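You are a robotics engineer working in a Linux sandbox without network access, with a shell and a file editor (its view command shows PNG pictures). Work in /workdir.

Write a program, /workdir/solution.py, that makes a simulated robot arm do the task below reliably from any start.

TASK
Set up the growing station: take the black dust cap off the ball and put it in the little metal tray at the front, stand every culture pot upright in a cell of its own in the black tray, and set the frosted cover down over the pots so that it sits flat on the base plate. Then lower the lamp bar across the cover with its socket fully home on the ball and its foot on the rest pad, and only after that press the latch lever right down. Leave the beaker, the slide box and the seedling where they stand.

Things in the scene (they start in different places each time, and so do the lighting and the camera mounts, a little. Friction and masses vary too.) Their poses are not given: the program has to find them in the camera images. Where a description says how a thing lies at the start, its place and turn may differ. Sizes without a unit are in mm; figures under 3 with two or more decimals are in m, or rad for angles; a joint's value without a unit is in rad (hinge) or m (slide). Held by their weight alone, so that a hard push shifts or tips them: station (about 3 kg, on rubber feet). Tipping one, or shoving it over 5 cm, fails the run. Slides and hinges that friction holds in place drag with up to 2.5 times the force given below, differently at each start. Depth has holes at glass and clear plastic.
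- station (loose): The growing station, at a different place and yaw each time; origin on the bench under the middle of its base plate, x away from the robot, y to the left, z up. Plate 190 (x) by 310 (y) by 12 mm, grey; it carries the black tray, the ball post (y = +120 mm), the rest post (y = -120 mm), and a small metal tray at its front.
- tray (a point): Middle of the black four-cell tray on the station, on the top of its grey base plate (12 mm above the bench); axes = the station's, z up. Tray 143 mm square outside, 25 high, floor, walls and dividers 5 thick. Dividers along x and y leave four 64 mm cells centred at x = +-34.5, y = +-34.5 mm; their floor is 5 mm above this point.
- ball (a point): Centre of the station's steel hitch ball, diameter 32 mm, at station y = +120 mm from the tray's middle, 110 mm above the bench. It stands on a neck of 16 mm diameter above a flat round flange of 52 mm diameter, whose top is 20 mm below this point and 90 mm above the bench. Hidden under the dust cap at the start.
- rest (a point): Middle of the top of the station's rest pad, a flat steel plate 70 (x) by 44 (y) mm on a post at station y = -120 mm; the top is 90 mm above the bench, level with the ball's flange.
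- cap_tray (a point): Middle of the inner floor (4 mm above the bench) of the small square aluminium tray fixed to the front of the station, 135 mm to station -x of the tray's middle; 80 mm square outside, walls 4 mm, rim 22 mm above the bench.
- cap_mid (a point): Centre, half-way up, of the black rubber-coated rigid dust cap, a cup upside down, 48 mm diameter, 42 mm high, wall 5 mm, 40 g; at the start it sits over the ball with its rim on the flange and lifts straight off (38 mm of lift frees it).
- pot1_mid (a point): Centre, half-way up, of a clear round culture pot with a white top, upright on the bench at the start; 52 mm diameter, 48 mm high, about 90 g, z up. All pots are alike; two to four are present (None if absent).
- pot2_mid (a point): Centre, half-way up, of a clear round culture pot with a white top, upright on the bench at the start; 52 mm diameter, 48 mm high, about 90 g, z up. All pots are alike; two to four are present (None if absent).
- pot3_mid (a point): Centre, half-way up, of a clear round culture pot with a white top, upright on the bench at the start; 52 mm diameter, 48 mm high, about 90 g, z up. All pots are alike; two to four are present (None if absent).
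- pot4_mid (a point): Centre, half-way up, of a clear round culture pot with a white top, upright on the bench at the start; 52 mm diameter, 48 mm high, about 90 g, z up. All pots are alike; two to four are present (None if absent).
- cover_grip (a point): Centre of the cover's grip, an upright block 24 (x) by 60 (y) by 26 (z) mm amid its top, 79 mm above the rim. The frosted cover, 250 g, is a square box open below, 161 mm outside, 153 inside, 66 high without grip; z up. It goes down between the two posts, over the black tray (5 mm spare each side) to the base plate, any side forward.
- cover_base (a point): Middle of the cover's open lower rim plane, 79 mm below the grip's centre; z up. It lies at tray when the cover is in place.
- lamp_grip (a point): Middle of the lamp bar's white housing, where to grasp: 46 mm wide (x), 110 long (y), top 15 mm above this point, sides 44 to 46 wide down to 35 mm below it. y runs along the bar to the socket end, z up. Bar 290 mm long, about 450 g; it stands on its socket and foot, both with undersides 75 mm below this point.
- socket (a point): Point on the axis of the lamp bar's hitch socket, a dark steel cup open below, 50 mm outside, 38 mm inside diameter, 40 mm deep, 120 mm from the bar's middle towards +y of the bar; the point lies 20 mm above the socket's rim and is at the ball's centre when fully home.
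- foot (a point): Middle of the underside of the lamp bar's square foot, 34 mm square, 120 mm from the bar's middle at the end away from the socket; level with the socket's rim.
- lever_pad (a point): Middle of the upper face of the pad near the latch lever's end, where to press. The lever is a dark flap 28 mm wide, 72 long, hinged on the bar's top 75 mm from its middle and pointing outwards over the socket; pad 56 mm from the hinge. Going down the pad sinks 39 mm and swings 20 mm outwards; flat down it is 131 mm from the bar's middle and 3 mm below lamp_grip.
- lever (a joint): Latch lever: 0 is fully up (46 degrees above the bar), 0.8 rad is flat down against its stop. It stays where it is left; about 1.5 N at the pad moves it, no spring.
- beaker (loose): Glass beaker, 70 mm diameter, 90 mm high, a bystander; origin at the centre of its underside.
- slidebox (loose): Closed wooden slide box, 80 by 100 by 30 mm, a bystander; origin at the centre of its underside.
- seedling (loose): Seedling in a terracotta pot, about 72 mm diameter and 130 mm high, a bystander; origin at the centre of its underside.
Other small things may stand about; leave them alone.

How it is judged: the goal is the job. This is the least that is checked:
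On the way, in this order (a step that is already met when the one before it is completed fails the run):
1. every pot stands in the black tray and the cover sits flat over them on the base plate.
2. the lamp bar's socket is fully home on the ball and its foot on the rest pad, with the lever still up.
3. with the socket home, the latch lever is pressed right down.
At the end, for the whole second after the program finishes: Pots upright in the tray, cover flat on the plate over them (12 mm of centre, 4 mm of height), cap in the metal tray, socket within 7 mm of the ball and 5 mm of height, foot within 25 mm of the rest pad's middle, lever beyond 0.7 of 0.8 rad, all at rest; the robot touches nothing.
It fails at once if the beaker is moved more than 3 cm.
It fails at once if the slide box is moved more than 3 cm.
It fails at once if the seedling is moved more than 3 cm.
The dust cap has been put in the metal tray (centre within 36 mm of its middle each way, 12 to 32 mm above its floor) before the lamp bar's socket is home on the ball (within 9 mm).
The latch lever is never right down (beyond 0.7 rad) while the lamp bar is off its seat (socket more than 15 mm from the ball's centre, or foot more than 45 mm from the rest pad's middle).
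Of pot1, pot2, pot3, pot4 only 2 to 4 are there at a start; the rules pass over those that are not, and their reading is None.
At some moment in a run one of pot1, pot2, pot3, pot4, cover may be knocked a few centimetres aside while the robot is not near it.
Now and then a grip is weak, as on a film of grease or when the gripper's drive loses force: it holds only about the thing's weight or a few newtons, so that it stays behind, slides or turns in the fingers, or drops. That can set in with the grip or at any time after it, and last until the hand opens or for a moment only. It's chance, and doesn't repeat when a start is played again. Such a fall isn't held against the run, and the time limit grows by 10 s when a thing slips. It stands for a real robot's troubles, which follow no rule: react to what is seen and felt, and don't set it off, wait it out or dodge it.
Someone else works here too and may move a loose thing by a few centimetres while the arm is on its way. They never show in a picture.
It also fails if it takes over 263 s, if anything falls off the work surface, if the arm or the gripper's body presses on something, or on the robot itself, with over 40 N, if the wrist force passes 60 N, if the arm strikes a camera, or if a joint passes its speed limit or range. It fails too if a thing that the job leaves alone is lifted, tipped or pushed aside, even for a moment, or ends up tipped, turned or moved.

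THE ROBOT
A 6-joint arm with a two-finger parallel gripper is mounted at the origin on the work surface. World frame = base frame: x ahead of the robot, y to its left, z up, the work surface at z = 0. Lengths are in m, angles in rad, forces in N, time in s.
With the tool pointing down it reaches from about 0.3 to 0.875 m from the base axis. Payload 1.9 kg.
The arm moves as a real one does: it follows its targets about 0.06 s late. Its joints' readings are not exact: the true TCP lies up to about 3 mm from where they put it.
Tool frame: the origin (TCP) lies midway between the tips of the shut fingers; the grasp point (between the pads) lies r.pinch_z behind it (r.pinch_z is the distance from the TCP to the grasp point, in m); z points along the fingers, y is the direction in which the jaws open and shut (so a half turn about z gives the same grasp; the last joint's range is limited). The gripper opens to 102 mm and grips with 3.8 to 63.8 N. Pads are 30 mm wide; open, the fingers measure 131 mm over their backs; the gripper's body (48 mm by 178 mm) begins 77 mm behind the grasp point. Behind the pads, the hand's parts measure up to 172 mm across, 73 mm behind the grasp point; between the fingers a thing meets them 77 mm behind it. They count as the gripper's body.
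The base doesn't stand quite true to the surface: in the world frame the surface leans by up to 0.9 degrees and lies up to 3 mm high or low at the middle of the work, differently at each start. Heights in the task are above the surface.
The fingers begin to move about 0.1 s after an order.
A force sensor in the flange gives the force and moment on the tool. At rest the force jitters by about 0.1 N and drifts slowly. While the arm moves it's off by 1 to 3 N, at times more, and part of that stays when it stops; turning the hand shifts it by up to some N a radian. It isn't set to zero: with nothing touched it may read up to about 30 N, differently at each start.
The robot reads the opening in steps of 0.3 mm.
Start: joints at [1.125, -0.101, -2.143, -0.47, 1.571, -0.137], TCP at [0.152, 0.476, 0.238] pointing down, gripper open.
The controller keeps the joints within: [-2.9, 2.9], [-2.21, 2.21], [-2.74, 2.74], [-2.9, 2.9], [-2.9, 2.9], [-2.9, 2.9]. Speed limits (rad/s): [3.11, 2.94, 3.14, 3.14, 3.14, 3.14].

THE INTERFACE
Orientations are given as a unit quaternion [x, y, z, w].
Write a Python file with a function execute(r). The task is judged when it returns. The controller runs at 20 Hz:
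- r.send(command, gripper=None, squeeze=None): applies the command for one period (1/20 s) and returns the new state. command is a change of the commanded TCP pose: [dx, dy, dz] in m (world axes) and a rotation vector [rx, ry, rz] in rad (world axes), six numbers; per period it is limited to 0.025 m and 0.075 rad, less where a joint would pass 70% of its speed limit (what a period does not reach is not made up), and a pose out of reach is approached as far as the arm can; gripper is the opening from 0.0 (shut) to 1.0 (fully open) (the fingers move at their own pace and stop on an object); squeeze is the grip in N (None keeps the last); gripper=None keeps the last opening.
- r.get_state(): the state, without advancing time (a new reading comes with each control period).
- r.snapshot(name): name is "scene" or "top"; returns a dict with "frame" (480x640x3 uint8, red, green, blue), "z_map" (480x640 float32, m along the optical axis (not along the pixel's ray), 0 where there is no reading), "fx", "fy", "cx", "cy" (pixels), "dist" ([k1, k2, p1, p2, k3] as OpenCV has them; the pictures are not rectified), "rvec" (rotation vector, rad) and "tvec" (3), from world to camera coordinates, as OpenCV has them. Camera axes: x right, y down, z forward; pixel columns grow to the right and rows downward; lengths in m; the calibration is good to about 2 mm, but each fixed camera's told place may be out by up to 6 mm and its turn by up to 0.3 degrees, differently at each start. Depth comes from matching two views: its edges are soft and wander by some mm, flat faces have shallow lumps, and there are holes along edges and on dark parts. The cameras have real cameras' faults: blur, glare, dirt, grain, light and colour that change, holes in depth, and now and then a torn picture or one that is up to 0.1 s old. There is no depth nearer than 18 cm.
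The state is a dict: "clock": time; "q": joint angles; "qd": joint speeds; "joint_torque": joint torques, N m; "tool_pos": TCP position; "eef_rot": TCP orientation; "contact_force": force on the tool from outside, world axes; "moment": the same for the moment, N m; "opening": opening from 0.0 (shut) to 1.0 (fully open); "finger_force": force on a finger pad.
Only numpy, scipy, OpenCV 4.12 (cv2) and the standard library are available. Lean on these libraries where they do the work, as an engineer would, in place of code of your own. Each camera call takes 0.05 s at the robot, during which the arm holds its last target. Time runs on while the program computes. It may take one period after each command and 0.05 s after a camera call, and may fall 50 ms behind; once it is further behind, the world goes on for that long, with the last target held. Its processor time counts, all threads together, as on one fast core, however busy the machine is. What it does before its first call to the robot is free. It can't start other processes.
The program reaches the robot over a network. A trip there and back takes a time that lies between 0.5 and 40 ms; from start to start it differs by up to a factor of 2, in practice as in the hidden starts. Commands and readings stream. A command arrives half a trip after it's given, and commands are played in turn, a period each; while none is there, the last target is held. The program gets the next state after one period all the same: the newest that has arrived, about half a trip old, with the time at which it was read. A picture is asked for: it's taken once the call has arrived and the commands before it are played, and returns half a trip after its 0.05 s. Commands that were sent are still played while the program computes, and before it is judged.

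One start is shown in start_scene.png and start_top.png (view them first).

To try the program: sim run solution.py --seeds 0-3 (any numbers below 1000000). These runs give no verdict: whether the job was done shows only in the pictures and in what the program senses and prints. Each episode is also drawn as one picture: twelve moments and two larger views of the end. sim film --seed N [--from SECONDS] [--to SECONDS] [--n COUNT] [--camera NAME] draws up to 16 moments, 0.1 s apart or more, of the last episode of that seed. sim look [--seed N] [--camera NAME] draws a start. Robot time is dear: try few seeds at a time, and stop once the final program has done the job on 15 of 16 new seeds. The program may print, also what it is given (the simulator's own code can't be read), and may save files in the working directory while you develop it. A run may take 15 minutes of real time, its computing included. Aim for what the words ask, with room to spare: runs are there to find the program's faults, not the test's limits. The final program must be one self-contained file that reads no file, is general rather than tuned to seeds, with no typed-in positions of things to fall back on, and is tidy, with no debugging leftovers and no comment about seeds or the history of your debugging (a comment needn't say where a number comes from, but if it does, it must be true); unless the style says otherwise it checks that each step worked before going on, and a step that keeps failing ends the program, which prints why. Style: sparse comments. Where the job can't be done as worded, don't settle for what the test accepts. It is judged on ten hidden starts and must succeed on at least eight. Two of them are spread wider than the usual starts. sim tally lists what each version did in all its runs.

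View /workdir/start_scene.png

View /workdir/start_top.png

```bash
cd /workdir; ls -la; sim --help; nproc; python3 -c "import cv2,scipy,numpy;print(cv2.__version__,scipy.__version__,numpy.__version__)"; python3 -c "import matplotlib"
```

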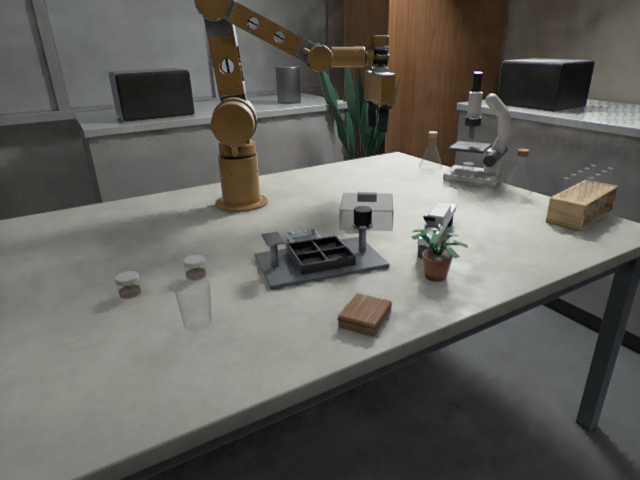

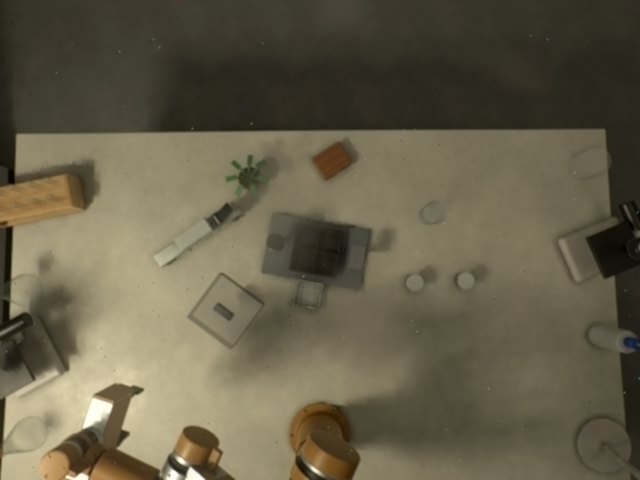

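```text
total 692
drwxr-xr-x  3 agent agent   4096 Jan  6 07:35 .
drwxr-xr-x 23 root  root    4096 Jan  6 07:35 ..
drwxr-xr-x  2 agent agent   4096 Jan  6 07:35 pics
-rw-r--r--  1 agent agent 390496 Jan  1  1970 start_scene.png
-rw-r--r--  1 agent agent 302756 Jan  1  1970 start_top.png
usage: sim [-h] {run,look,film,tally} ...

positional arguments:
  {run,look,film,tally}

options:
  -h, --help            show this help message and exit
4
4.12.0 1.16.1 2.3.5
Traceback (most recent call last):
  File "<string>", line 1, in <module>
    import matplotlib
ModuleNotFoundError: No module named 'matplotlib'
```

```bash
cd /workdir; for c in run look film tally; do sim $c --help; done; ls pics; sim tally
```

```text
usage: sim run [-h] [--seeds SEEDS] [--film] program

positional arguments:
  program

options:
  -h, --help     show this help message and exit
  --seeds SEEDS
  --film
usage: sim look [-h] [--seed SEED] [--camera CAMERA]

options:
  -h, --help       show this help message and exit
  --seed SEED
  --camera CAMERA
usage: sim film [-h] [--seed SEED] [--from START] [--to STOP] [--n N]
                [--camera CAMERA]

options:
  -h, --help       show this help message and exit
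  --seed SEED
  --from START
  --to STOP
  --n N
  --camera CAMERA
usage: sim tally [-h] [program]

positional arguments:
  program

options:
  -h, --help  show this help message and exit
no runs yet
```

```bash
cd /workdir; mkdir -p data; cat > cap.py <<'E'
import numpy as np, pickle, os, time
def execute(r):
    s=r.get_state()
    print(s, r.pinch_z, [a for a in dir(r) if not a.startswith('_')])
    d={'state':s,'top':[r.snapshot('top') for _ in range(6)],'scene':[r.snapshot('scene') for _ in range(6)]}
    print(r.get_state()['clock'])
    for n in('top','scene'): print({k:v for k,v in d[n][0].items() if k not in('frame','z_map')})
    k=int(abs(d['top'][0]['tvec'][0])*1e7)
    pickle.dump(d,open(f'/workdir/data/c{k}.pkl','wb')); print('saved',k)
E
time sim run cap.py --seeds 0-3; ls data pics
```

```text
seed 0: ran (1.95 s)
  peaks (forces smoothed over 0.04 s; joint_speed as a share of its limit): {'wrist_N': 0.03, 'joint_speed': 0.0}
  printed:
    {'clock': 0.0, 'q': array([ 1.1249938 , -0.10128628, -2.14339952, -0.46979639,  1.57080368,
           -0.13701681]), 'qd': array([ 0.00072937, -0.00042867, -0.00120376,  0.00018253, -0.00102345,
           -0.00027716]), 'joint_torque': array([ 1.37004520e-02, -1.87488491e+01,  1.92150122e+01, -4.50649617e+00,
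           -1.61240973e-02,  1.02245005e-02]), 'tool_pos': array([0.15173336, 0.47591365, 0.23789761]), 'eef_rot': array([ 8.07434599e-01,  5.89956601e-01, -6.71113105e-04,  3.57233109e-04]), 'contact_force': array([  5.91938094,  11.21420141, -18.7733985 ]), 'moment': array([ 0.29064998, -0.35338192, -0.11889098]), 'finger_force': 0.0, 'opening': 0.9989603766182817} 0.0115 ['Unreachable', 'get_state', 'pinch_z', 'send', 'snapshot']
    0.65
    {'fx': 426.15999999999997, 'fy': 426.15999999999997, 'cx': 319.5, 'cy': 239.5, 'dist': array([-0.05,  0.06,  0.  ,  0.  ,  0.  ]), 'rvec': array([ 2.17227127, -2.18882849,  0.07438337]), 'tvec': array([-0.00334291,  0.59539726,  1.26553204])}
    {'fx': 460.74666666666667, 'fy': 460.88666666666666, 'cx': 322.03999999999996, 'cy': 240.0533333333333, 'dist': array([0., 0., 0., 0., 0.]), 'rvec': array([ 1.78228357,  1.0256931 , -0.64784751]), 'tvec': array([-0.30079194, -0.12455995,  1.65792771])}
    saved 33429
seed 1: ran (1.94 s)
  peaks (forces smoothed over 0.04 s; joint_speed as a share of its limit): {'wrist_N': 0.02, 'joint_speed': 0.0}
  printed:
    {'clock': 0.0, 'q': array([ 1.12500745, -0.10090128, -2.14341621, -0.46980133,  1.57080875,
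           -0.13699608]), 'qd': array([-0.00024259,  0.00018104, -0.00163771, -0.00019091,  0.0012982 ,
            0.00084507]), 'joint_torque': array([-1.96322345e-01, -1.54691620e+01,  1.93434755e+01, -4.51812969e+00,
            4.66453935e-03,  2.39223078e-02]), 'tool_pos': array([0.1517152 , 0.47589414, 0.23769929]), 'eef_rot': array([ 8.07436549e-01,  5.89953642e-01, -8.46968622e-04,  4.49074031e-04]), 'contact_force': array([  1.62498925, -10.80693438,  -4.84410742]), 'moment': array([-0.11829556,  0.04018204, -0.12128167]), 'finger_force': 0.0, 'opening': 0.9989603766182817} 0.0115 ['Unreachable', 'get_state', 'pinch_z', 'send', 'snapshot']
    0.6417
    {'fx': 426.15999999999997, 'fy': 426.15999999999997, 'cx': 319.5, 'cy': 239.5, 'dist': array([-0.05,  0.06,  0.  ,  0.  ,  0.  ]), 'rvec': array([ 2.16245373, -2.20662377,  0.07707241]), 'tvec': array([0.0192848 , 0.59132412, 1.28677215])}
    {'fx': 460.74666666666667, 'fy': 460.88666666666666, 'cx': 322.03999999999996, 'cy': 240.0533333333333, 'dist': array([0., 0., 0., 0., 0.]), 'rvec': array([ 1.76367456,  0.98508308, -0.65860159]), 'tvec': array([-0.31715115, -0.1105218 ,  1.65387014])}
    saved 192848
seed 2: ran (1.96 s)
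  peaks (forces smoothed over 0.04 s; joint_speed as a share of its limit): {'wrist_N': 0.01, 'joint_speed': 0.0}
  printed:
    {'clock': 0.0, 'q': array([ 1.12501075, -0.10089059, -2.14340479, -0.46979768,  1.57079694,
           -0.1369898 ]), 'qd': array([-0.00034229, -0.00026213,  0.00141802,  0.00022965,  0.00057021,
           -0.00070496]), 'joint_torque': array([ 6.53471830e-02, -1.59382795e+01,  1.91842074e+01, -4.50040236e+00,
           -1.18709898e-02, -1.86183949e-02]), 'tool_pos': array([0.15171757, 0.47589631, 0.23769929]), 'eef_rot': array([ 8.07437424e-01,  5.89952442e-01, -8.45452881e-04,  4.54970960e-04]), 'contact_force': array([ -0.44403274,  -4.02265244, -16.14172288]), 'moment': array([ 0.12826613,  0.224478  , -0.05870525]), 'finger_force': 0.0, 'opening': 0.9989603766182817} 0.0115 ['Unreachable', 'get_state', 'pinch_z', 'send', 'snapshot']
    0.6583
    {'fx': 426.15999999999997, 'fy': 426.15999999999997, 'cx': 319.5, 'cy': 239.5, 'dist': array([-0.05,  0.06,  0.  ,  0.  ,  0.  ]), 'rvec': array([ 2.20214845, -2.16909014,  0.10472616]), 'tvec': array([-0.01652703,  0.59745613,  1.28440777])}
    {'fx': 460.74666666666667, 'fy': 460.88666666666666, 'cx': 322.03999999999996, 'cy': 240.0533333333333, 'dist': array([0., 0., 0., 0., 0.]), 'rvec': array([ 1.78781379,  1.02159034, -0.67585826]), 'tvec': array([-0.28789773, -0.13477426,  1.66833379])}
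    saved 165270
seed 3: ran (2.01 s, 0.05 s of it while the program computed)
  peaks (forces smoothed over 0.04 s; joint_speed as a share of its limit): {'wrist_N': 0.03, 'joint_speed': 0.0}
  printed:
    {'clock': 0.0, 'q': array([ 1.1249973 , -0.10089201, -2.14341253, -0.4697987 ,  1.57081061,
           -0.1370002 ]), 'qd': array([-0.00068911,  0.00083633,  0.00066502,  0.00036314, -0.00042102,
           -0.00065568]), 'joint_torque': array([ 2.56145076e-01, -1.59699268e+01,  1.91796240e+01, -4.47149501e+00,
            1.52762289e-02, -3.65199721e-03]), 'tool_pos': array([0.1517198 , 0.47589314, 0.23769609]), 'eef_rot': array([ 8.07438327e-01,  5.89951202e-01, -8.51033215e-04,  4.50202184e-04]), 'contact_force': array([5.32846585, 0.06588513, 0.66814788]), 'moment': array([ 0.001413  , -0.07057722, -0.03413076]), 'finger_force': 0.0, 'opening': 0.9989603766182817} 0.0115 ['Unreachable', 'get_state', 'pinch_z', 'send', 'snapshot']
    0.6583
    {'fx': 426.15999999999997, 'fy': 426.15999999999997, 'cx': 319.5, 'cy': 239.5, 'dist': array([-0.05,  0.06,  0.  ,  0.  ,  0.  ]), 'rvec': array([ 2.20667289, -2.15615029,  0.058249  ]), 'tvec': array([0.0049922 , 0.5733016 , 1.29213018])}
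    {'fx': 460.74666666666667, 'fy': 460.88666666666666, 'cx': 322.03999999999996, 'cy': 240.0533333333333, 'dist': array([0., 0., 0., 0., 0.]), 'rvec': array([ 1.79536562,  1.03253624, -0.65017442]), 'tvec': array([-0.29123953, -0.15204462,  1.66795675])}
    saved 49921
4 run
data:
c165270.pkl
c192848.pkl
c33429.pkl
c49921.pkl

pics:

real	0m10.556s
user	0m0.022s
sys	0m0.004s
```

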